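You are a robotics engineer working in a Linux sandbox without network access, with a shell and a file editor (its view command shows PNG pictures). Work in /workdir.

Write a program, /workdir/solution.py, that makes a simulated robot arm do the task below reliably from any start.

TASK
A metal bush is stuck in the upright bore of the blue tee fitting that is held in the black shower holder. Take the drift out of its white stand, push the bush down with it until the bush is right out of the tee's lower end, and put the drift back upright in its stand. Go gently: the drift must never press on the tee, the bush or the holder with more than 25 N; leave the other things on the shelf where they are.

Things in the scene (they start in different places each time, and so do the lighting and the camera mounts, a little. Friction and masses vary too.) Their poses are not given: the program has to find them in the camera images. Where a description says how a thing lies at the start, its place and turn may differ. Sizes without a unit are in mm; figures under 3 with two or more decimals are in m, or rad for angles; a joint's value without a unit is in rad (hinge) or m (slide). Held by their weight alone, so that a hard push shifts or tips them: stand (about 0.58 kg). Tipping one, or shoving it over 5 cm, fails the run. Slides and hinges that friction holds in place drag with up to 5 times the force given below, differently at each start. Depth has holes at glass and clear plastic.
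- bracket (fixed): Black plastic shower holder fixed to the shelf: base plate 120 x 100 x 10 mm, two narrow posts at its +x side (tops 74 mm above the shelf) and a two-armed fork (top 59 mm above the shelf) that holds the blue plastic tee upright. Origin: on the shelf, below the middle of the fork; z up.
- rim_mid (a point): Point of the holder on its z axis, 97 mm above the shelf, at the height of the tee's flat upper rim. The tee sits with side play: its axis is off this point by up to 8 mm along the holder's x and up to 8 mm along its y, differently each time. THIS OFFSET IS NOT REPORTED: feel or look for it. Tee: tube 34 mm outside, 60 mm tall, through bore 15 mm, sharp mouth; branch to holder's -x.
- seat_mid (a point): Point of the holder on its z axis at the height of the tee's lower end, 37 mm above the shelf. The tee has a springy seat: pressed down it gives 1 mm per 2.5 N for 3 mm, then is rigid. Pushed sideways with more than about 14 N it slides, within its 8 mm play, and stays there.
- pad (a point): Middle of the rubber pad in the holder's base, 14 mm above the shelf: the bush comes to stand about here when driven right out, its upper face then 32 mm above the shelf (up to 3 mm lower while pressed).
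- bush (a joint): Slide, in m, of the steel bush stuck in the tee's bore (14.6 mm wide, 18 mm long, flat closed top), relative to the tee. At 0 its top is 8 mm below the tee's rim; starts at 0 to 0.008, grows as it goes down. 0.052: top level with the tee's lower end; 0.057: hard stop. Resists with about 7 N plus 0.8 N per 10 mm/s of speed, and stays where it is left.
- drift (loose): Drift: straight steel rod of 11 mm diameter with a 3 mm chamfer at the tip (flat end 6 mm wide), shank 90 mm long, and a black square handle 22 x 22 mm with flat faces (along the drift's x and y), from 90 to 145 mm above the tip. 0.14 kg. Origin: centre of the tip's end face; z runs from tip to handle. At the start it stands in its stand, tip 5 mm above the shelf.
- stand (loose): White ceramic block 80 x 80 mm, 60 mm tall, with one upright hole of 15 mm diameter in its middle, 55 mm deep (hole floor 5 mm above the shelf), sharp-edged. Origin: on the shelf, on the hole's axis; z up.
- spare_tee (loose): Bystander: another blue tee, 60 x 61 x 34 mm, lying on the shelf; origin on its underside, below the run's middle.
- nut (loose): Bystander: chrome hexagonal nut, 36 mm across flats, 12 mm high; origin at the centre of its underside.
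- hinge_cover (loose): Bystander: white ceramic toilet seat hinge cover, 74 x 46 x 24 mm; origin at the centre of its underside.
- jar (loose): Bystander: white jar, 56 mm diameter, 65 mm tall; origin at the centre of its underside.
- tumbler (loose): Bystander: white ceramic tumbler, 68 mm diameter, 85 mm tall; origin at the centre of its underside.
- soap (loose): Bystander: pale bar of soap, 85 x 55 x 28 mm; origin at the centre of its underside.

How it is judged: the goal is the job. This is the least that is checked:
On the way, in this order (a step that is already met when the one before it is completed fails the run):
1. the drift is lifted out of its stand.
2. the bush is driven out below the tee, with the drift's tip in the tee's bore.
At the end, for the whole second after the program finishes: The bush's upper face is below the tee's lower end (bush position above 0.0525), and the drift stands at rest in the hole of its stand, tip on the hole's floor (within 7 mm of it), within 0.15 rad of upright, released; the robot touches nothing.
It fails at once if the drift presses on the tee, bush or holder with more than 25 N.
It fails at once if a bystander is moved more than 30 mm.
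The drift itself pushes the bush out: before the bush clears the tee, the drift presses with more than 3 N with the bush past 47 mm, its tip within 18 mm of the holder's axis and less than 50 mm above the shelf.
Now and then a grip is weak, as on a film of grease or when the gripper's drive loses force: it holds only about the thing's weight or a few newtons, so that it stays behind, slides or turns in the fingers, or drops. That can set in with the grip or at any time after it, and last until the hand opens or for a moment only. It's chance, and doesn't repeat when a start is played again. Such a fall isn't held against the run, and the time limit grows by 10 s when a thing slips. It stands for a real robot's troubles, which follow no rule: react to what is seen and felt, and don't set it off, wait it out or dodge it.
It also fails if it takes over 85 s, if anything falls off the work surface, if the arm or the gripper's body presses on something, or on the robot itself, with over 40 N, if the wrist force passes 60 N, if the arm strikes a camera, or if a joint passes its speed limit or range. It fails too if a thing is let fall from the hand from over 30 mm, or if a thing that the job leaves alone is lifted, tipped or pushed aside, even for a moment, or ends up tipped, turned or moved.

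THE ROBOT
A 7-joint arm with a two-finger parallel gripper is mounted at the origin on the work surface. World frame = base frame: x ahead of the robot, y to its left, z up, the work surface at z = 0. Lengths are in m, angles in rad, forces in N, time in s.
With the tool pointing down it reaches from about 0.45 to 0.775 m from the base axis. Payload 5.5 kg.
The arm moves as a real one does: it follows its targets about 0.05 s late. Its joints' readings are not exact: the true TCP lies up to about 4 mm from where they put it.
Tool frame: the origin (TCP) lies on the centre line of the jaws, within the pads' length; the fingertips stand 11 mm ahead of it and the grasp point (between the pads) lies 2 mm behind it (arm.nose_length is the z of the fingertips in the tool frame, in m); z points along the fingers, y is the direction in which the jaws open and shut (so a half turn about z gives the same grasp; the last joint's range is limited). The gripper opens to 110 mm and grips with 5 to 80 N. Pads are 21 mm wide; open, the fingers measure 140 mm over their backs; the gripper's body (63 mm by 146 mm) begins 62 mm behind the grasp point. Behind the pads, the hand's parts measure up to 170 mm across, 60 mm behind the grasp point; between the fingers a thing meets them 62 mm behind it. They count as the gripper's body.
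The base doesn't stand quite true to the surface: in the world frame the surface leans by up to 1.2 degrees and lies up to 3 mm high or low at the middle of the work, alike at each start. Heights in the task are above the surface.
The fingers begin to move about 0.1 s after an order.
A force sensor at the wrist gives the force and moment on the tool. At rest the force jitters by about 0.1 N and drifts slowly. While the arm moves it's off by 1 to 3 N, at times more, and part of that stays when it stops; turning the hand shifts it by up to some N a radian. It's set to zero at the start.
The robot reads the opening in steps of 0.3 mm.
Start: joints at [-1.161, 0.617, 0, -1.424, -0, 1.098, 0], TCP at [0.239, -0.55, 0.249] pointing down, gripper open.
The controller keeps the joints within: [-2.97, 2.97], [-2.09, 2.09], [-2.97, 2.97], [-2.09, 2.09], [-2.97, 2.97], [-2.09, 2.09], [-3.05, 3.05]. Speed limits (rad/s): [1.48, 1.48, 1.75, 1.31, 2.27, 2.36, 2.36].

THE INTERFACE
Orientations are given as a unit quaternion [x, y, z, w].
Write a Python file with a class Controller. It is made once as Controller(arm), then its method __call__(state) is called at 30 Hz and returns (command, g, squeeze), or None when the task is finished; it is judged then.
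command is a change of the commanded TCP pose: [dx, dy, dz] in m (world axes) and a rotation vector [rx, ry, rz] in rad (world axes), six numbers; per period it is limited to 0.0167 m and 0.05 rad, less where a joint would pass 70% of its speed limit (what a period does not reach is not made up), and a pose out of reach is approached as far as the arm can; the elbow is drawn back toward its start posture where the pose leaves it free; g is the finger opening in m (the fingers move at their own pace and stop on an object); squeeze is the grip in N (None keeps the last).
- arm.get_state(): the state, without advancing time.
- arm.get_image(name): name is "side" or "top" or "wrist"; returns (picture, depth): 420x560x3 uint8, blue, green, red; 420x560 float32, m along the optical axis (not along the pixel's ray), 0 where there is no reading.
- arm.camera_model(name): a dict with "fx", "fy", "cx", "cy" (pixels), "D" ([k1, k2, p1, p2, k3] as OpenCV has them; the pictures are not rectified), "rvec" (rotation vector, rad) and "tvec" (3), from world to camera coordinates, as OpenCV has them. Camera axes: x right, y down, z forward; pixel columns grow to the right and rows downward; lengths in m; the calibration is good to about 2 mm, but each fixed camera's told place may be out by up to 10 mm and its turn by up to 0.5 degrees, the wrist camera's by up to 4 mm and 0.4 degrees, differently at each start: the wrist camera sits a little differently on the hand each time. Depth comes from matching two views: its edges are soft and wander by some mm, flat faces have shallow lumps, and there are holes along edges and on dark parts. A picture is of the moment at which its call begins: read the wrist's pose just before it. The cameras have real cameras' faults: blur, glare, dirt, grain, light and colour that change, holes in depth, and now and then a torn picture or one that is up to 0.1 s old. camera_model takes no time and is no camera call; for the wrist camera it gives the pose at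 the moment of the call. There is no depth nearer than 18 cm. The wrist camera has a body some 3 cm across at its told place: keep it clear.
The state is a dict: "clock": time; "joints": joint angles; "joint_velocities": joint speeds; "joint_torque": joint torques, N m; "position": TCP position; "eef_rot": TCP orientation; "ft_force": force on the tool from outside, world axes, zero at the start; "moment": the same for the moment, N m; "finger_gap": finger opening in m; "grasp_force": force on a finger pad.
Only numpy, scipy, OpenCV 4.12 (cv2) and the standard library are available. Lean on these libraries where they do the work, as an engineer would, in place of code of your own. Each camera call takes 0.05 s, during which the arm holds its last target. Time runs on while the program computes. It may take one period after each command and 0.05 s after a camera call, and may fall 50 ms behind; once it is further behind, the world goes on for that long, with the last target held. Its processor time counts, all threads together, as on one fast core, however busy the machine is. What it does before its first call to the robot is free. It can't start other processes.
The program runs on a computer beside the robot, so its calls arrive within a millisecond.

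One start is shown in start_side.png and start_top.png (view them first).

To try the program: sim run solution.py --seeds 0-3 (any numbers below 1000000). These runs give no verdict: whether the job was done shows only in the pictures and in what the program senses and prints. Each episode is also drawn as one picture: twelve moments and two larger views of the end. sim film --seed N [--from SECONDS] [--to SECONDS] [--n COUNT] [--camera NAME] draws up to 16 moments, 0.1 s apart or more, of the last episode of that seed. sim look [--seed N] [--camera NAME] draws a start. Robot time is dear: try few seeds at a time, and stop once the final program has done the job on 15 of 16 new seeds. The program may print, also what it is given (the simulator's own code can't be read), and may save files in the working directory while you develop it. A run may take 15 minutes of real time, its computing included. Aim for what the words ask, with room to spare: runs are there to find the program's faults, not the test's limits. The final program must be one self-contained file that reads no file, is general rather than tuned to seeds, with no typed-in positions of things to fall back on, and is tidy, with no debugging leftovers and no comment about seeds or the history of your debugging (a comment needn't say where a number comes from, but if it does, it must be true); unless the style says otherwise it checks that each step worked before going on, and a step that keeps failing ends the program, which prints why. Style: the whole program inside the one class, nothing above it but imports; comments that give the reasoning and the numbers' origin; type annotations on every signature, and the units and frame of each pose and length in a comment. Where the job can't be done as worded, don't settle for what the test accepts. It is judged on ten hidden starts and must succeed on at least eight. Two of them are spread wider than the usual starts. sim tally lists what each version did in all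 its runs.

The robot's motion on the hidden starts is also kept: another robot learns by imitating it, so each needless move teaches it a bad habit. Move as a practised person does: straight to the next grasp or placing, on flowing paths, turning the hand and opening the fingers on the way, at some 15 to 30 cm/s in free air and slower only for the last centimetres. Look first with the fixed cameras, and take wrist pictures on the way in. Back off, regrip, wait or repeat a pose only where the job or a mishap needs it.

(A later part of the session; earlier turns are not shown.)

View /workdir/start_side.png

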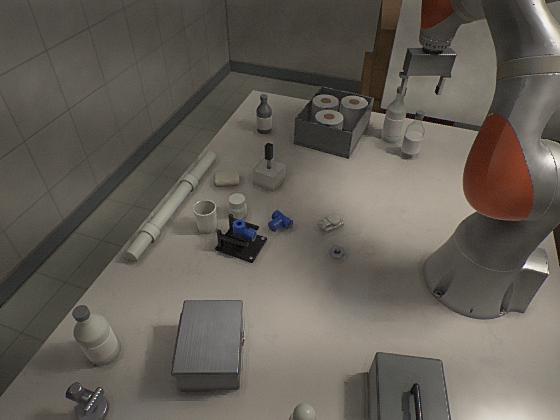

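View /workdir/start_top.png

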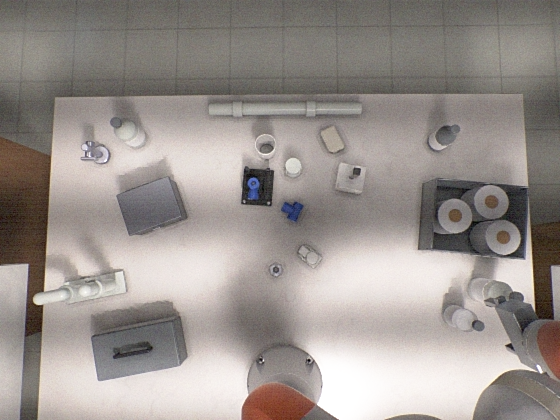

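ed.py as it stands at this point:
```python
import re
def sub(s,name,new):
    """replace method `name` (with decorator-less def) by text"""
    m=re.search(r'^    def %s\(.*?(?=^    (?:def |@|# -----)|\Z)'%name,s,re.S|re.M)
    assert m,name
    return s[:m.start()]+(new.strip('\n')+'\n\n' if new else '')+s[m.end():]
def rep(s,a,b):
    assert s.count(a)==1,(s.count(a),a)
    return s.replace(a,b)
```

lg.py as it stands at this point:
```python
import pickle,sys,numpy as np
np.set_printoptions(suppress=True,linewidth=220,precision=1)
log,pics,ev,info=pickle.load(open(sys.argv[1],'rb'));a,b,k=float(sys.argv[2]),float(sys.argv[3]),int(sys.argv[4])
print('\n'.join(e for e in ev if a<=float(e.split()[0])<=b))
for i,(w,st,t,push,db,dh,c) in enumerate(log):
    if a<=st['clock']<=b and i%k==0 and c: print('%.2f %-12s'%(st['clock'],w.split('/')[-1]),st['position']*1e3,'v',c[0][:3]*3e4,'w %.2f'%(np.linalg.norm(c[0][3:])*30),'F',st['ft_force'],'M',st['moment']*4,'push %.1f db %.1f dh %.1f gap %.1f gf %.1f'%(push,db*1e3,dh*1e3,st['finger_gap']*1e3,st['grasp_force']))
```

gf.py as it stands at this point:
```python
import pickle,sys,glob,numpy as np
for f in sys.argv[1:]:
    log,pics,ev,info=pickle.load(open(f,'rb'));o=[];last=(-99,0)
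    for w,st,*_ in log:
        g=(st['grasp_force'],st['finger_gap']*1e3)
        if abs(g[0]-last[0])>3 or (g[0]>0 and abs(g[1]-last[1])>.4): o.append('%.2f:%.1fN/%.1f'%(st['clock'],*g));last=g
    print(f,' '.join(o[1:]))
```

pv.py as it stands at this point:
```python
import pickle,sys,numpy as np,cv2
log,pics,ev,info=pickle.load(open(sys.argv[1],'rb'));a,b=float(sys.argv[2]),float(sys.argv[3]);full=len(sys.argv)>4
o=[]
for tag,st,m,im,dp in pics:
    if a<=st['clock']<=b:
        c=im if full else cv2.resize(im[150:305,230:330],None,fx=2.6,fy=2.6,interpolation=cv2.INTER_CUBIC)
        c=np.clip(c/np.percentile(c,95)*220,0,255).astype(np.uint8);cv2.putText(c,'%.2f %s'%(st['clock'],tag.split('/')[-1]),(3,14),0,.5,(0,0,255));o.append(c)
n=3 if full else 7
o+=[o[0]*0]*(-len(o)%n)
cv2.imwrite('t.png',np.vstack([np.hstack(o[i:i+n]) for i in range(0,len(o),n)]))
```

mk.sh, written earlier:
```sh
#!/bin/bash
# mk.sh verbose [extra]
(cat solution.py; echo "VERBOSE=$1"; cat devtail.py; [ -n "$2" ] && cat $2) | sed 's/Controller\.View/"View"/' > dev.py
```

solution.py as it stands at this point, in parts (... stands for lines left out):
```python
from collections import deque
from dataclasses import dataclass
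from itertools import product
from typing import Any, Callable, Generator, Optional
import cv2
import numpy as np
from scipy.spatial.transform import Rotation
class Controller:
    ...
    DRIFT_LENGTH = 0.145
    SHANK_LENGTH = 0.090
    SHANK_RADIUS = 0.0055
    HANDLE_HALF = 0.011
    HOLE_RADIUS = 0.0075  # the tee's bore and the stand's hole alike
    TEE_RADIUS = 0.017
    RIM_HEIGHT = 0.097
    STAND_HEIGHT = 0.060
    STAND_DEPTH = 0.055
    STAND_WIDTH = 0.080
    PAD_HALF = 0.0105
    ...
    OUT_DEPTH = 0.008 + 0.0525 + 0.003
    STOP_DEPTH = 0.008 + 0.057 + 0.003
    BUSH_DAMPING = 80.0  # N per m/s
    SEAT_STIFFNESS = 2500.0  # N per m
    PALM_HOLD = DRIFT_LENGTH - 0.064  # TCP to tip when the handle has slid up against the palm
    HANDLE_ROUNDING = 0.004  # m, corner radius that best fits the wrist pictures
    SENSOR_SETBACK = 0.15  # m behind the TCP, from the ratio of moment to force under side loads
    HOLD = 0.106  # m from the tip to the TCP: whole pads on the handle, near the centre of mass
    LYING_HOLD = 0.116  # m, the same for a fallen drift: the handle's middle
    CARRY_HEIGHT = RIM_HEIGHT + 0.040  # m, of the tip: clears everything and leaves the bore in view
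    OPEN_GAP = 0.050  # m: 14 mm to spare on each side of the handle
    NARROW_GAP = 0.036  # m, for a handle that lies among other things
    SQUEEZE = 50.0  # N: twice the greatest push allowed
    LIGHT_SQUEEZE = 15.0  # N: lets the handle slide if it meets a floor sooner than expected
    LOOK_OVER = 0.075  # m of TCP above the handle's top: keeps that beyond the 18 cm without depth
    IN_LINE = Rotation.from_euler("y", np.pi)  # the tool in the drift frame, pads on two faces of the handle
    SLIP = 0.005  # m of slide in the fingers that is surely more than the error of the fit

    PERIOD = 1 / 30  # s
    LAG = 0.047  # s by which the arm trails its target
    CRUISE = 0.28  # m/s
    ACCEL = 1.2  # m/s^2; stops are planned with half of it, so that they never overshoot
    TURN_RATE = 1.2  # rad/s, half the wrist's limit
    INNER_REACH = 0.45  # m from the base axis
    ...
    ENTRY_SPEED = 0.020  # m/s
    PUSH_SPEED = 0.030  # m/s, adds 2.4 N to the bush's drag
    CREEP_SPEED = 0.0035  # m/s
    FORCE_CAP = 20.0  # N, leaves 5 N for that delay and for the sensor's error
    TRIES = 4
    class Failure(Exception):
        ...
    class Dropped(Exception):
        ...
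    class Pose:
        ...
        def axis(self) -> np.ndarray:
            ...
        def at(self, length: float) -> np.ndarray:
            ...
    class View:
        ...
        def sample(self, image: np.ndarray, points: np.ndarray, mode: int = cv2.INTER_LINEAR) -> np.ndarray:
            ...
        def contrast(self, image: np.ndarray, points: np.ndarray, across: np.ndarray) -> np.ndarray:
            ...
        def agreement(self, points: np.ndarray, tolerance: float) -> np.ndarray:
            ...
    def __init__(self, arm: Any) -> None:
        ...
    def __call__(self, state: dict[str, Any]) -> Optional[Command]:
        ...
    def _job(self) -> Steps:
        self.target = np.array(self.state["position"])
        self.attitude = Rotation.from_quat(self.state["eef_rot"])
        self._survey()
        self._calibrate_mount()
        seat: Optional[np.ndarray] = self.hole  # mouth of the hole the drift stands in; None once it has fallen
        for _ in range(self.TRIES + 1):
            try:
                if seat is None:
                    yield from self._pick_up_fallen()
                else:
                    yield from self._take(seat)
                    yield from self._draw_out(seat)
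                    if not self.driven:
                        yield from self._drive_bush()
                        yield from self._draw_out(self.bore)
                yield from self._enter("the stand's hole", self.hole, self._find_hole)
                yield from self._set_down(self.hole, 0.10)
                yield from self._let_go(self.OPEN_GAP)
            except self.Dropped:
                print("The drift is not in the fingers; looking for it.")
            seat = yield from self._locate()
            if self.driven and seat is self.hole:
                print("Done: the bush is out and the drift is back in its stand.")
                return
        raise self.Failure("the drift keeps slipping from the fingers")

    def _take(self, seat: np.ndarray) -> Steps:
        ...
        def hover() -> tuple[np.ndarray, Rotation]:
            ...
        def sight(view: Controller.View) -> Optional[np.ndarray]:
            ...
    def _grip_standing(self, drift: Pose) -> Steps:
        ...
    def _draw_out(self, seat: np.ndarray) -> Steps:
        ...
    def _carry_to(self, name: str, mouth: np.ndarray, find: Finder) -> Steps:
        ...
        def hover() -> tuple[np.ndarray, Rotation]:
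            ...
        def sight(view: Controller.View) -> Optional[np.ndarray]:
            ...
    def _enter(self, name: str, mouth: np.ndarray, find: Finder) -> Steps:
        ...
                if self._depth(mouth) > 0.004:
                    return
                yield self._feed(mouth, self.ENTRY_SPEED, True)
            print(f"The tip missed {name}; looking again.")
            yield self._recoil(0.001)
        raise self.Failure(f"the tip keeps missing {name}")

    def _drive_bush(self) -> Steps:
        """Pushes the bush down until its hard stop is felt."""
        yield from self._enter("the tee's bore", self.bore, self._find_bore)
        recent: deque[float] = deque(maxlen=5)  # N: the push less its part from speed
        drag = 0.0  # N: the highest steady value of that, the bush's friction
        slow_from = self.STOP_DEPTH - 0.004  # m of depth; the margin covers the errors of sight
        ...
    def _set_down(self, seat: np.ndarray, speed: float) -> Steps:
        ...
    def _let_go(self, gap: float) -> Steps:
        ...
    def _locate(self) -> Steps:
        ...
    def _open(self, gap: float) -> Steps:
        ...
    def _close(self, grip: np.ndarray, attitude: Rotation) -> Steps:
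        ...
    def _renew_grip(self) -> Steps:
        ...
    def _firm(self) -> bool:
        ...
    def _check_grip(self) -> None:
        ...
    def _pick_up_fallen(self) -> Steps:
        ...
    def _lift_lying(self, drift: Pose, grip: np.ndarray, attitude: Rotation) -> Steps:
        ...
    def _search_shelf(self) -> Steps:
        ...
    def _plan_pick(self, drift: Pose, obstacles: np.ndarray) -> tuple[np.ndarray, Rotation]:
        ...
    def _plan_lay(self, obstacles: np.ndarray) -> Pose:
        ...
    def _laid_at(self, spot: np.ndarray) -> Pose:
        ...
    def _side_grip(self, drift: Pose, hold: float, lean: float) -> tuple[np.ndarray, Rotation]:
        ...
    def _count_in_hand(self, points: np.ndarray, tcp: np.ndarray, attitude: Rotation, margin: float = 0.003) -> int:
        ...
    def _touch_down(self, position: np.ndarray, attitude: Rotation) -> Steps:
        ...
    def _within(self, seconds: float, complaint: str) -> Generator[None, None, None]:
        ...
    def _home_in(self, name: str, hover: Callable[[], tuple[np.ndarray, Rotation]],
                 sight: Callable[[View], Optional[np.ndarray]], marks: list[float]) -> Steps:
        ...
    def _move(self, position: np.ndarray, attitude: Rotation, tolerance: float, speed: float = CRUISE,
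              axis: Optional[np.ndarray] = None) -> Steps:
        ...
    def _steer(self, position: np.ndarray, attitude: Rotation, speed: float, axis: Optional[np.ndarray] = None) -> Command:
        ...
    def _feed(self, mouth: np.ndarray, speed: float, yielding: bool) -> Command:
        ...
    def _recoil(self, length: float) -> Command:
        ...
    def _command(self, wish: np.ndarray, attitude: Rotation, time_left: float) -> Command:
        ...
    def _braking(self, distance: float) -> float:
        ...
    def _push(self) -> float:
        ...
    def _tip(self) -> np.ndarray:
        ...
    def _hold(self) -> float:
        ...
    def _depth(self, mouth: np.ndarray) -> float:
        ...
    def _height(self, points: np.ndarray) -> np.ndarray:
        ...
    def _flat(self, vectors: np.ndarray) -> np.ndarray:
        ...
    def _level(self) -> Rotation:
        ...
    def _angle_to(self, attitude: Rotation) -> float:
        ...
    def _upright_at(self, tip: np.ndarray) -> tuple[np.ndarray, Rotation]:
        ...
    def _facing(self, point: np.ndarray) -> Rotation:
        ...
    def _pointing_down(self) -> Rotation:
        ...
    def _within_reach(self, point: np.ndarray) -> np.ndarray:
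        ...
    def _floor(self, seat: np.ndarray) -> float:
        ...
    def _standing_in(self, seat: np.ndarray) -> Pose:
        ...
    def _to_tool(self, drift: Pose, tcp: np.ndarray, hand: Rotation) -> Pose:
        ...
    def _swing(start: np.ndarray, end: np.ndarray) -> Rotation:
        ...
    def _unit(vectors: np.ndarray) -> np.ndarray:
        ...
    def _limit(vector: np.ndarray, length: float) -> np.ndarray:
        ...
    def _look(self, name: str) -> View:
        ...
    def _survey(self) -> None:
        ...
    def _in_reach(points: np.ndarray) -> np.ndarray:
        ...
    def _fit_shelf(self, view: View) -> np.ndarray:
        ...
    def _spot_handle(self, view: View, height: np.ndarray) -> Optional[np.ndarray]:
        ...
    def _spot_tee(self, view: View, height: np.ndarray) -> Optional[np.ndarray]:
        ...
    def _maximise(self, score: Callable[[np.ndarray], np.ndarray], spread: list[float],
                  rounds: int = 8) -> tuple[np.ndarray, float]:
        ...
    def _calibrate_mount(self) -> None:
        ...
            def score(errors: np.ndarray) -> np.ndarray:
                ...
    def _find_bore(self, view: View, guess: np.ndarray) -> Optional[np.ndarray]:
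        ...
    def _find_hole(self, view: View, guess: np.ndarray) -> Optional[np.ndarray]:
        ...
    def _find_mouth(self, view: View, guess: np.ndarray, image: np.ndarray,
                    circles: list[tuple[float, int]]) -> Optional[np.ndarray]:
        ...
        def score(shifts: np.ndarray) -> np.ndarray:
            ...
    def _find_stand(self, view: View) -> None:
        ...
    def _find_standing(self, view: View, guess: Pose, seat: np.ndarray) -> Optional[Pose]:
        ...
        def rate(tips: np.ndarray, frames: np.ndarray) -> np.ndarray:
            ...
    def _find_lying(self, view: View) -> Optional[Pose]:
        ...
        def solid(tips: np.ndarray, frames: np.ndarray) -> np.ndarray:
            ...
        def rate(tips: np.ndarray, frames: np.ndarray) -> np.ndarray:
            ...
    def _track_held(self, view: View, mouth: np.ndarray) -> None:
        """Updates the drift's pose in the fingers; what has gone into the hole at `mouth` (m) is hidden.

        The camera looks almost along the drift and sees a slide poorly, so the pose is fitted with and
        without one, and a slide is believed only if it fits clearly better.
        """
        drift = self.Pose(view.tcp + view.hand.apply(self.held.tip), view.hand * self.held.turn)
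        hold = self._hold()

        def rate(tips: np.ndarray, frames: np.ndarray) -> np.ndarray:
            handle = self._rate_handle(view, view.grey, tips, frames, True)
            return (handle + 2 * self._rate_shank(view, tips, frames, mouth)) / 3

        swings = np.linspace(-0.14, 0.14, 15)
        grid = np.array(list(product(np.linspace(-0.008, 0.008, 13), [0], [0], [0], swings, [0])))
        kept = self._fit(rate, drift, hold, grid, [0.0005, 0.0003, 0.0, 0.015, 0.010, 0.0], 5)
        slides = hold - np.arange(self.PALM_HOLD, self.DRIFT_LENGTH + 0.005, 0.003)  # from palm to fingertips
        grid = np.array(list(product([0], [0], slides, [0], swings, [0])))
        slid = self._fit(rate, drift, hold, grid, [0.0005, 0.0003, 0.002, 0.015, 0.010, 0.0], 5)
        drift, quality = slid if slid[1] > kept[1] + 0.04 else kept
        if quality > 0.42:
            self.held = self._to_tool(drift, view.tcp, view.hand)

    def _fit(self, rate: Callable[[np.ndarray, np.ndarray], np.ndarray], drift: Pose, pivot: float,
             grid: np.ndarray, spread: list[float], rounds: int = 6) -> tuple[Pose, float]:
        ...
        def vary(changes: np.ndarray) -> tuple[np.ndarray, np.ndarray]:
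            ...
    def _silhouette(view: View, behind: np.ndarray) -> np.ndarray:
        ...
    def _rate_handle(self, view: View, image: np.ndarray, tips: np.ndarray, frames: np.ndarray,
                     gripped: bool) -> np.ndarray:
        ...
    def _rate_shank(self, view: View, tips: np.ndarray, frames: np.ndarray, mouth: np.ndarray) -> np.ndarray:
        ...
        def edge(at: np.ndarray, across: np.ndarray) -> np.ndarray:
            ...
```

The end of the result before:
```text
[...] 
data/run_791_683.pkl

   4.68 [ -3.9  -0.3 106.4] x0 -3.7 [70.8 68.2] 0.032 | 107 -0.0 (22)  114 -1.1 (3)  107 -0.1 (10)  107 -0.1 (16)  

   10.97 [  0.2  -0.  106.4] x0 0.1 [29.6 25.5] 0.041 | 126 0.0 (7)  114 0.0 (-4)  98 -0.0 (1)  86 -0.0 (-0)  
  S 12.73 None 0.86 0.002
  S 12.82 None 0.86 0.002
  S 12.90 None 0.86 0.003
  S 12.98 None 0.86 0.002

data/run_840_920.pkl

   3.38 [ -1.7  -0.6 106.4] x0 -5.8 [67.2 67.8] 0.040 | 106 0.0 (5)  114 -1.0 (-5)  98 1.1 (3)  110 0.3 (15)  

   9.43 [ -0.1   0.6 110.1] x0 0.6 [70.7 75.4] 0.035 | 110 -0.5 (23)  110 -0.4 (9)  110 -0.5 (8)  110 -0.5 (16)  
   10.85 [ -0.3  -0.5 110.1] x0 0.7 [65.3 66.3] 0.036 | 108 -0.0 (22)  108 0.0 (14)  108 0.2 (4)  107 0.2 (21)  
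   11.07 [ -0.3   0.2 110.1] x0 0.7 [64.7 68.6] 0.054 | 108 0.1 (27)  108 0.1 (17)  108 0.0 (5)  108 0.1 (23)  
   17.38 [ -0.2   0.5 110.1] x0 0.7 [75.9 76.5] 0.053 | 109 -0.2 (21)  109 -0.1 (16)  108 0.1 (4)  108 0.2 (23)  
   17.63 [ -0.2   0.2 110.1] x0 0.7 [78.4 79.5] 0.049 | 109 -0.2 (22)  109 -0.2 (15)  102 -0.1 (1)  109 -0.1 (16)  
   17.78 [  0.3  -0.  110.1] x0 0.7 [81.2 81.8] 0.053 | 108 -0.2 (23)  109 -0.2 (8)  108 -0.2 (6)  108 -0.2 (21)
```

```bash
cd /workdir; cat > e6.py <<'E'
from ed import *
s=open('solution.py').read()
s=rep(s,"        drift, quality = slid if slid[1] > kept[1] + 0.04 else kept\n","        slide = (drift.tip - slid[0].tip) @ drift.axis\n        drift, quality = slid if abs(slide) > self.SLIP and slid[1] > kept[1] + 0.02 else kept\n")
s=rep(s,"SLIP = 0.005  # m of slide in the fingers that is surely more than the error of the fit","SLIP = 0.006  # m of slide in the fingers that is surely real: the fit errs by up to 4 mm")
open('solution.py','w').write(s)
E
python3 e6.py
cat > fault.py <<'E'

_Dev=Controller
class Controller(_Dev):
    n=0;on=False;done=False
    def _find_lying(s,v):
        r=super()._find_lying(v);s.note('lying',r and(r.at(.116)*1e3,r.axis*100,r.turn.as_matrix()[:,0]*100),'q %.2f'%s.q);return r
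    def __call__(s,st):
        if s.on and MODE in('grease',): st=dict(st,grasp_force=50. if st['grasp_force']>1 else 0.)
        return super().__call__(st)
    def tamper(s,c):
        w=s.where();d,g,q=c
        if s.done: return c
        f=np.linalg.norm(s._flat(s._tip()-s.hole))/np.linalg.norm(s._flat(s.bore-s.hole))
        go={'drop':'_drive_bush/_enter/_carry' in w and f>ARG,'dropback':w.startswith('_enter/_carry') and f<ARG,
            'weak':w=='_drive_bush' and s._depth(s.bore)>ARG,'grease':w=='_drive_bush' and s._depth(s.bore)>ARG,
            'lift':w=='_draw_out' and s._depth(s.hole)<ARG and not s.driven,'liftbore':w=='_draw_out' and s._depth(s.bore)<ARG and s.driven,
            'slide':'_drive_bush/_enter/_carry' in w and f>ARG,'dropbore':w=='_drive_bush' and s._depth(s.bore)>ARG}[MODE]
        if go and not s.on: s.on=True;s.note('FAULT',MODE)
        if not s.on: return c
        s.n+=1
        if MODE in('drop','dropback','dropbore'):
            if s.n>(8 if MODE!='dropbore' else 20): s.done=True
            return d,.03,q
        if MODE in('slide','liftbore'):
            if s.n>=2: s.done=True
            return d,.0225,q
        if g>0: s.done=True;s.on=False;return c
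        return d,g,5.
E
f(){ (echo "MODE='$1';ARG=$2"; cat fault.py) > /tmp/x.py; ./mk.sh ${4:-1} /tmp/x.py; sim run dev.py --seeds $3 | grep -v drawn; }; declare -f f > f.sh
rm data/run_*; f drop 0.4 12-13
```

```text
seed 12: ran (54.14 s, 2.09 s of it while the program computed)
  peaks (forces smoothed over 0.04 s; joint_speed as a share of its limit): {'wrist_N': 18.74, 'joint_speed': 0.7}
  printed:
    The drift is not in the fingers; looking for it.
    The drift slips in the fingers; gripping it anew.
    The drift slips in the fingers; gripping it anew.
    Done: the bush is out and the drift is back in its stand.
    data/run_211_366.pkl push median 10.3 max 14.3 pics 27
    0.00 > _take/_home_in
    2.98 standing (array([321.8, 283.3, 156.7]), array([26.8, -5.8, -0.6]), 84) [320.5 284.6  67.2] q 0.83
    3.40 standing (array([320.1, 280.5, 156.4]), array([16.5, -0.9, -0.3]), 83) [319.7 284.2  66.6] q 0.78
    3.62 standing (array([318.5, 277.5, 156. ]), array([-10.8, -21.9,  -0.6]), 80) [320.1 283.6  66.5] q 0.82
    3.77 standing (array([318.1, 277.6, 155.9]), array([-13.7, -17.4,  -0.5]), 83) [319.7 283.   66.4] q 0.80
    3.77 > _take/_grip_standing
    4.65 > _take/_grip_standing/_close
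    4.88 > _draw_out
    5.38 held [ -1.4  -0.6 106.5] hold 106.5 q 0.69
    5.38 > _drive_bush/_enter/_carry_to/_home_in
    6.17 FAULT drop
    6.67 > _pick_up_fallen/_search_shelf/_move
    8.10 lying (array([383.5, -15.5,  12.1]), array([-50.8, -86.1,   0.1]), array([ 3.4, -1.9, 99.9])) q 0.82
    9.89 lying (array([387.2, -14. ,  14. ]), array([-48.5, -87.4,   2.8]), array([ 42.9, -20.9,  87.9])) q 0.73
    9.89 > _pick_up_fallen/_search_shelf
    10.18 lying (array([386.3, -14.9,  12.5]), array([-49.5, -86.9,   0.3]), array([14. , -7.6, 98.7])) q 0.67
    10.18 > _pick_up_fallen/_lift_lying/_move
    12.86 > _pick_up_fallen/_lift_lying/_touch_down
    14.39 recoil push 4.4 depth bore 176.5 hole 139.7
    14.43 > _pick_up_fallen/_lift_lying/_close
    14.62 > _pick_up_fallen/_lift_lying/_move
    15.62 > _pick_up_fallen/_move
    19.59 > _pick_up_fallen/_touch_down
    20.66 recoil push 11.3 depth bore 84.3 hole 47.5
    20.69 > _pick_up_fallen/_let_go/_open
    20.89 > _pick_up_fallen/_let_go
    21.23 > _pick_up_fallen/_search_shelf/_move
    22.79 lying (array([ 377.1, -257.2,    8.8]), array([55.7, 82.9,  3.8]), array([-18.8,   8.2,  97.9])) q 0.77
    23.94 lying (array([ 377.1, -256.6,    8.3]), array([58.6, 81. ,  3. ]), array([ 16.6, -15.6,  97.4])) q 0.82
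    23.94 > _pick_up_fallen/_lift_lying/_move
    26.98 > _pick_up_fallen/_lift_lying/_touch_down
    28.68 recoil push 6.6 depth bore -2.9 hole -39.7
    28.71 > _pick_up_fallen/_lift_lying/_close
    28.91 > _pick_up_fallen/_lift_lying/_move
    29.91 > _pick_up_fallen/_move
    33.34 > _enter/_carry_to/_home_in
    33.38 held [-75.7  -0.9  90.9] hold 118.2 q 0.71
    33.38 mouth [318.9 284.9  67.8] q 0.82
    33.52 held [-75.7  -0.7  90.9] hold 118.2 q 0.65
    33.52 mouth [318.8 284.9  67.7] q 0.84
    33.52 > _enter
    34.77 > _set_down
    35.44 recoil push 10.1 depth bore 88.2 hole 52.6
    35.48 > _let_go/_open
    35.64 > _let_go
    35.98 > _locate/_move
    36.71 standing (array([311.5, 285.8, 155.9]), array([-54. ,  29.5,  -1. ]), -36) [318.8 283.2  66.5] q 0.86
    36.71 > _take/_home_in
    36.79 standing (array([311.8, 286. , 155.8]), array([-44.8,  32.1,  -0.7]), -36) [318.8 283.2  66.6] q 0.88
    36.94 standing (array([311.7, 285.6, 155.9]), array([-49.6,  26.9,  -0.8]), -35) [318.4 283.4  66.5] q 0.85
    37.09 standing (array([311.8, 285.6, 155.8]), array([-57.4,  31.7,  -1.2]), -36) [318.7 283.1  66.5] q 0.85
    37.09 > _take/_grip_standing
    37.98 > _take/_grip_standing/_close
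    38.24 > _draw_out
    38.74 held [ -2.2   0.2 106.4] hold 106.4 q 0.74
    38.74 > _drive_bush/_enter/_carry_to/_home_in
    40.29 held [ -1.1   0.8 106.3] hold 106.3 q 0.70
    40.29 mouth [559.4 -67.1  94.7] q 0.81
    40.54 held [ -1.    0.6 106.3] hold 106.3 q 0.71
    40.54 mouth [559.5 -66.6  94.9] q 0.73
    40.54 > _drive_bush/_enter
    41.56 > _drive_bush
    45.06 recoil push 14.3 depth bore 62.0 hole 25.6
    45.26 recoil push 6.1 depth bore 61.5 hole 25.2
    45.26 > _drive_bush/_renew_grip
    45.29 > _drive_bush/_renew_grip/_open
    45.46 > _drive_bush/_renew_grip/_close
    45.73 > _drive_bush
    45.89 recoil push 2.1 depth bore 62.0 hole 25.6
    45.89 > _drive_bush/_renew_grip
    45.92 > _drive_bush/_renew_grip/_open
    46.09 > _drive_bush/_renew_grip/_close
    46.36 > _drive_bush
    47.19 recoil push 14.0 depth bore 64.6 hole 28.3
    47.23 > _draw_out
    47.79 held [ -1.    0.2 109.8] hold 109.8 q 0.57
    47.79 > _enter/_carry_to/_home_in
    49.34 held [ -1.5   0.  109.8] hold 109.8 q 0.75
    49.34 mouth False q 0.75
    49.56 held [ -1.1   0.  109.8] hold 109.8 q 0.76
    49.56 mouth [319.2 283.1  66.7] q 0.59
    49.71 held [ -1.4   0.5 109.8] hold 109.8 q 0.72
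    49.71 mouth [319.1 282.4  66.6] q 0.81
    49.71 > _enter
    50.96 > _set_down
    51.92 recoil push 10.0 depth bore 91.9 hole 55.7
    51.96 > _let_go/_open
    52.12 > _let_go
    52.46 > _locate/_move
    52.79 standing (array([326.6, 284.1, 155.8]), array([57.6,  8.2, -1.9]), -37) [318.9 283.2  66.6] q 0.82
    52.79 > 
seed 13: ran (11.09 s, 1.29 s of it while the program computed)
  peaks (forces smoothed over 0.04 s; joint_speed as a share of its limit): {'wrist_N': 8.49, 'joint_speed': 0.66}
  printed:
    The drift is not in the fingers; looking for it.
    Stopped: the fallen drift lies where the hand cannot get at it.
    data/run_731_235.pkl  pics 12
    0.00 > _take/_home_in
    2.75 standing (array([445.5, 243.1, 153.2]), array([10.5, -5.7, -0.3]), 61) [444.5 244.   63.6] q 0.95
    3.17 standing (array([445.7, 242.2, 153.8]), array([10.9, 13.6,  0. ]), 60) [444.1 243.3  64.1] q 0.79
    3.38 standing (array([445. , 242.5, 153.9]), array([11. ,  7.4, -0. ]), 57) [443.4 243.5  64.4] q 0.70
    3.38 > _take/_grip_standing
    4.27 > _take/_grip_standing/_close
    4.53 > _draw_out
    5.03 held [ -0.7  -0.9 106.4] hold 106.4 q 0.66
    5.03 > _drive_bush/_enter/_carry_to/_home_in
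    5.68 FAULT drop
    6.18 > _pick_up_fallen/_search_shelf/_move
    7.32 lying (array([346.4, -47.6,  11.7]), array([-84.3, -53.7,   0.3]), array([  9.8, -14.8,  98.4])) q 0.78
    8.57 lying (array([475.3, -59.1,  49.3]), array([100. ,   2. ,  -2.2]), array([ 2.4, -9.9, 99.5])) q 0.38
    8.57 > _pick_up_fallen/_search_shelf
    8.78 lying (array([478.9, -58.3,  49.4]), array([-99.7,  -4.4,  -6.1]), array([ -5.4, -14.2,  98.8])) q 0.40
    9.03 lying (array([429.5, -64.4,  49.9]), array([ 96.1,  24.1, -13.6]), array([13.2,  3.6, 99.1])) q 0.41
    9.26 lying (array([427.5, -64.4,  49. ]), array([96.6, 24.4, -8.3]), array([ 6.6,  7.7, 99.5])) q 0.47
    9.26 > 
2 run
```

```bash
cd /workdir; python3 lg.py data/run_211_366.pkl 40.5 47.3 4 | cut -c1-190; python3 gf.py data/run_211_366.pkl; python3 pv.py data/run_731_235.pkl 7 9 1; cp t.png s.png; python3 pv.py data/run_211_366.pkl 8 34 1; python3 -c "
import cv2,numpy as np;cv2.imwrite('t.png',np.vstack([cv2.imread('s.png'),cv2.imread('t.png')]))"
```

View /workdir/t.png

```text
40.54 held [ -1.    0.6 106.3] hold 106.3 q 0.71
40.54 mouth [559.5 -66.6  94.9] q 0.73
40.54 > _drive_bush/_enter
41.56 > _drive_bush
45.06 recoil push 14.3 depth bore 62.0 hole 25.6
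45.26 recoil push 6.1 depth bore 61.5 hole 25.2
45.26 > _drive_bush/_renew_grip
45.29 > _drive_bush/_renew_grip/_open
45.46 > _drive_bush/_renew_grip/_close
45.73 > _drive_bush
45.89 recoil push 2.1 depth bore 62.0 hole 25.6
45.89 > _drive_bush/_renew_grip
45.92 > _drive_bush/_renew_grip/_open
46.09 > _drive_bush/_renew_grip/_close
46.36 > _drive_bush
47.19 recoil push 14.0 depth bore 64.6 hole 28.3
47.23 > _draw_out
40.66 _enter       [554.  -59.5 240.8] v [  24.8  -48.8 -112.7] w 0.02 F [-0.9  1.9  2.2] M [ 0.4  0.2 -0.1] push 3.5 db -32.6 dh -69.0 gap 21.9 gf 50.0
40.79 _enter       [556.9 -65.3 226.5] v [   4.1   -5.8 -100.8] w 0.01 F [-0.6 -0.8 -1.6] M [-0.3 -0.  -0.1] push -0.2 db -15.2 dh -51.6 gap 21.9 gf 50.0
40.92 _enter       [557.2 -65.9 212.6] v [  1.8  -2.2 -35.5] w 0.00 F [-1.  -0.2 -2.2] M [-0.  0. -0.] push -0.9 db -8.0 dh -44.4 gap 21.9 gf 50.0
41.06 _enter       [557.5 -66.2 207.8] v [  0.9  -0.9 -20. ] w 0.00 F [-0.1  0.1 -1.2] M [-0.1  0.   0. ] push 0.1 db -5.1 dh -41.4 gap 21.9 gf 50.0
41.19 _enter       [557.7 -66.4 205.2] v [  0.4  -0.3 -20. ] w 0.00 F [-0.1 -0.2 -1.1] M [-0.1  0.1 -0. ] push 0.3 db -2.4 dh -38.7 gap 21.9 gf 50.0
41.33 _enter       [557.8 -66.4 202.6] v [  0.1   0.  -20. ] w 0.00 F [-0.4  0.3 -0.2] M [-0.1  0.2  0. ] push 0.6 db 0.3 dh -36.1 gap 21.9 gf 50.0
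41.46 _enter       [557.8 -66.4 199.9] v [ -0.    0.2 -20. ] w 0.00 F [-0.1 -0.1 -0.8] M [-0.1  0.  -0. ] push -0.0 db 2.9 dh -33.4 gap 21.9 gf 50.0
41.59 _drive_bush  [557.8 -66.4 197.2] v [ -0.1   0.4 -30. ] w 0.00 F [-0.5 -0.1 -0.4] M [-0.  -0.  -0.1] push 0.4 db 6.3 dh -30.1 gap 21.9 gf 50.0
41.73 _drive_bush  [557.8 -66.3 193.5] v [ -0.3   0.5 -30. ] w 0.00 F [-0.8 -0.3  5.6] M [-0.1  0.6 -0.1] push 6.4 db 10.2 dh -26.1 gap 21.9 gf 50.0
41.86 _drive_bush  [557.9 -66.3 189.8] v [ -2.    0.7 -30. ] w 0.00 F [-1.4 -0.  11.9] M [-0.2  1.6 -0. ] push 12.7 db 14.1 dh -22.2 gap 21.9 gf 50.0
41.99 _drive_bush  [557.7 -66.2 185.8] v [ -2.1   0.8 -30. ] w 0.00 F [-1.  -0.4 11.9] M [-0.2  0.8 -0. ] push 12.7 db 18.0 dh -18.3 gap 21.9 gf 50.0
42.12 _drive_bush  [557.5 -66.1 181.8] v [ -1.2   0.7 -30. ] w 0.00 F [-0.5  0.3 11. ] M [-0.2 -0.1 -0. ] push 11.8 db 22.0 dh -14.4 gap 21.9 gf 50.0
42.26 _drive_bush  [557.4 -66.  177.8] v [ -0.9   0.6 -30. ] w 0.00 F [-0.5 -0.2 11.1] M [-0.3 -0.5 -0.1] push 11.9 db 25.9 dh -10.4 gap 21.9 gf 50.0
42.39 _drive_bush  [557.3 -65.9 173.8] v [ -0.5   0.6 -30. ] w 0.00 F [-0.2 -0.2 12.3] M [-0.4 -0.8 -0.1] push 13.1 db 29.9 dh -6.5 gap 21.9 gf 50.0
42.52 _drive_bush  [557.3 -65.9 169.8] v [ -0.    0.5 -30. ] w 0.00 F [-0.3 -0.1 11.8] M [-0.4 -1.  -0. ] push 12.6 db 33.8 dh -2.5 gap 21.9 gf 50.0
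42.66 _drive_bush  [557.3 -65.8 165.8] v [  0.2   0.5 -30. ] w 0.00 F [ 0.4 -0.5 11.5] M [-0.4 -0.9 -0. ] push 12.4 db 37.8 dh 1.5 gap 21.9 gf 50.0
42.79 _drive_bush  [557.3 -65.7 161.8] v [  0.1   0.5 -30. ] w 0.00 F [-0.3 -0.8 11.8] M [-0.5 -0.7 -0.1] push 12.7 db 41.8 dh 5.5 gap 21.9 gf 50.0
42.92 _drive_bush  [557.3 -65.7 157.8] v [ -0.1   0.5 -30. ] w 0.00 F [ 0.4 -0.8 11.5] M [-0.5 -0.5  0. ] push 12.3 db 45.8 dh 9.5 gap 21.9 gf 50.0
43.06 _drive_bush  [557.2 -65.6 153.8] v [ -0.1   0.5 -30. ] w 0.00 F [-0.2 -1.  11.9] M [-0.6 -0.4 -0. ] push 12.7 db 49.8 dh 13.5 gap 21.9 gf 50.0
43.19 _drive_bush  [557.2 -65.6 149.8] v [ -0.1   0.6 -29.9] w 0.00 F [-0.5 -0.4 11.6] M [-0.7 -0.3  0. ] push 12.4 db 53.8 dh 17.5 gap 21.9 gf 50.0
43.33 _drive_bush  [557.2 -65.5 146.3] v [ 0.1  0.1 -8.3] w 0.00 F [-0.2 -0.6 10.4] M [-0.7 -0.6 -0. ] push 11.2 db 55.8 dh 19.5 gap 21.9 gf 50.0
43.46 _drive_bush  [557.2 -65.5 145. ] v [ 0.3 -0.1 -3.5] w 0.00 F [ 0.1 -1.   9.4] M [-0.7 -0.5  0. ] push 10.2 db 56.4 dh 20.1 gap 21.9 gf 50.0
43.59 _drive_bush  [557.2 -65.5 144.6] v [ 0.2 -0.  -3.5] w 0.00 F [ 0.3 -0.6  9.5] M [-0.6 -0.2 -0. ] push 10.3 db 56.9 dh 20.5 gap 21.9 gf 50.0
43.73 _drive_bush  [557.2 -65.5 144.1] v [ 0.1  0.  -3.5] w 0.00 F [-0.2 -0.5  9.7] M [-0.5 -0.1  0. ] push 10.5 db 57.4 dh 21.0 gap 21.9 gf 50.0
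43.86 _drive_bush  [557.2 -65.5 143.6] v [ 0.1  0.  -3.5] w 0.00 F [-0.1 -0.6  9.7] M [-0.6 -0.1 -0. ] push 10.5 db 57.8 dh 21.5 gap 21.9 gf 50.0
43.99 _drive_bush  [557.2 -65.5 143.2] v [ 0.1  0.1 -3.5] w 0.00 F [-0.5 -0.4  9.5] M [-0.5  0.   0. ] push 10.3 db 58.3 dh 22.0 gap 21.9 gf 50.0
44.12 _drive_bush  [557.2 -65.5 142.7] v [ 0.1  0.1 -3.5] w 0.00 F [-0.3 -0.3  9.3] M [-0.5  0.1 -0. ] push 10.1 db 58.8 dh 22.4 gap 21.9 gf 50.0
44.26 _drive_bush  [557.2 -65.5 142.2] v [ 0.   0.1 -3.5] w 0.00 F [-0.5 -0.3  9.2] M [-0.6  0.1 -0.1] push 10.0 db 59.3 dh 22.9 gap 21.9 gf 50.0
44.39 _drive_bush  [557.2 -65.4 141.8] v [ 0.   0.1 -3.5] w 0.00 F [-0.4 -0.6  9.2] M [-0.6  0.1  0. ] push 10.1 db 59.7 dh 23.4 gap 21.9 gf 50.0
44.52 _drive_bush  [557.2 -65.4 141.3] v [ 0.   0.  -3.5] w 0.00 F [-0.4 -0.5  9.7] M [-0.6  0.2 -0. ] push 10.5 db 60.2 dh 23.9 gap 21.9 gf 50.0
44.66 _drive_bush  [557.2 -65.4 140.8] v [-0.  -0.  -3.5] w 0.00 F [-0.8 -0.3  9.7] M [-0.6  0.2 -0. ] push 10.5 db 60.7 dh 24.3 gap 21.9 gf 50.0
44.79 _drive_bush  [557.2 -65.4 140.4] v [-0.1 -0.  -3.5] w 0.00 F [-0.6 -0.4  9.4] M [-0.6  0.3  0. ] push 10.2 db 61.1 dh 24.8 gap 21.9 gf 50.0
44.92 _drive_bush  [557.2 -65.4 139.9] v [-0.   0.  -3.5] w 0.00 F [-0.6 -0.3  9.3] M [-0.5  0.1 -0. ] push 10.1 db 61.6 dh 25.3 gap 21.9 gf 50.0
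45.06 _drive_bush  [557.2 -65.4 139.5] v [ 0.3 -0.6 34.9] w 0.00 F [-0.8 -0.4 13.5] M [-0.6  0.8  0. ] push 14.3 db 60.8 dh 24.4 gap 21.9 gf 50.0
45.19 _drive_bush  [557.1 -65.4 140.2] v [-0.1  0.  -3.5] w 0.00 F [-0.2 -0.3  4.6] M [-0.4 -0.2  0. ] push 5.4 db 61.4 dh 25.0 gap 21.9 gf 50.0
45.33 _open        [557.1 -65.4 139.8] v [ 0.  -0.   0.1] w 0.00 F [-0.2 -0.3  5.2] M [-0.4 -0.6 -0. ] push 6.0 db 61.4 dh 25.0 gap 21.9 gf 50.0
45.46 _close       [557.  -65.4 139.8] v [ 0.1 -0.   0.1] w 0.00 F [-0.6 -0.   0.2] M [-0.  0. -0.] push 1.0 db 61.4 dh 25.0 gap 36.1 gf 0.0
45.59 _close       [557.  -65.4 139.7] v [ 0.4 -0.1  0.3] w 0.00 F [-0.3 -0.   0.4] M [-0.  0.  0.] push 1.2 db 61.4 dh 25.0 gap 44.3 gf 0.0
45.73 _drive_bush  [557.  -65.4 139.8] v [ 0.4 -0.1 -3.5] w 0.00 F [-0.4 -0.5  0.5] M [-0.3  0.1 -0. ] push 1.3 db 61.5 dh 25.2 gap 21.9 gf 50.0
45.86 _drive_bush  [557.  -65.4 139.5] v [ 0.3 -0.  -3.5] w 0.00 F [-0.5 -0.2  1.1] M [-0.2  0.4  0. ] push 1.9 db 62.0 dh 25.6 gap 21.9 gf 50.0
45.99 _open        [557.  -65.4 139.4] v [ 0.1 -0.   0.1] w 0.00 F [-0.8 -0.2  1.2] M [-0.1  0.5 -0. ] push 2.0 db 61.8 dh 25.5 gap 21.9 gf 50.0
46.12 _close       [557.1 -65.4 139.4] v [ 0.1 -0.   0.1] w 0.00 F [-0.3 -0.1  0.1] M [-0.  0. -0.] push 0.9 db 61.8 dh 25.5 gap 43.2 gf 0.0
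46.26 _close       [557.1 -65.4 139.4] v [ 0.1 -0.   0.1] w 0.00 F [-0.5 -0.2  0.1] M [ 0.   0.  -0.1] push 0.9 db 61.8 dh 25.5 gap 35.2 gf 0.0
46.39 _drive_bush  [557.1 -65.5 139.4] v [ 0.3  0.  -3.5] w 0.00 F [-0.3 -0.3  0.7] M [-0.4 -0.1 -0. ] push 1.5 db 62.1 dh 25.7 gap 21.9 gf 49.9
46.52 _drive_bush  [557.1 -65.5 139. ] v [ 0.1  0.1 -3.5] w 0.00 F [-0.3 -0.3  1.5] M [-0.4  0.2  0. ] push 2.4 db 62.5 dh 26.2 gap 21.9 gf 49.9
46.66 _drive_bush  [557.2 -65.5 138.5] v [-0.1 -0.  -3.5] w 0.00 F [-0.7 -0.6  2.6] M [-0.5  0.5 -0.1] push 3.4 db 63.0 dh 26.6 gap 21.9 gf 49.9
46.79 _drive_bush  [557.2 -65.5 138.1] v [-0.3 -0.1 -3.5] w 0.00 F [-0.8 -0.4  3.8] M [-0.5  0.6 -0. ] push 4.6 db 63.4 dh 27.1 gap 21.9 gf 49.9
46.92 _drive_bush  [557.1 -65.5 137.7] v [-0.4 -0.1 -3.5] w 0.00 F [-0.9 -0.2  4.4] M [-0.4  0.6 -0. ] push 5.2 db 63.9 dh 27.5 gap 21.9 gf 49.9
47.06 _drive_bush  [557.1 -65.5 137.2] v [-0.5 -0.1 -3.5] w 0.00 F [-0.8 -0.3  5.3] M [-0.4  0.5 -0.1] push 6.1 db 64.3 dh 28.0 gap 21.9 gf 49.9
47.19 _drive_bush  [557.2 -65.5 136.9] v [ 1.6 -0.5 34.9] w 0.00 F [-1.8 -0.1 13.2] M [-0.4  1.4 -0. ] push 14.0 db 63.5 dh 27.1 gap 21.9 gf 49.9
data/run_211_366.pkl 4.85:2.7N/24.1 4.88:49.8N/21.9 6.30:0.0N/25.3 14.32:0.0N/36.1 14.59:30.5N/22.2 14.62:49.4N/21.6 20.82:0.0N/26.4 28.64:0.7N/36.1 28.71:6.4N/36.1 28.77:2.7N/36.1 28.84:0.1N/31.2 28.88:48.2N/23.3 29.07:49.9N/21.6 34.81:14.9N/21.9 35.61:0.0N/26.7 38.21:50.0N/21.9 39.29:15.8N/21.9 39.33:9.5N/21.9 39.39:50.0N/21.9 45.42:0.0N/26.7 45.69:50.0N/21.9 46.06:0.0N/26.7 46.29:0.0N/23.9 46.33:49.9N/21.9 50.99:15.0N/21.9 52.09:0.0N/26.7
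```

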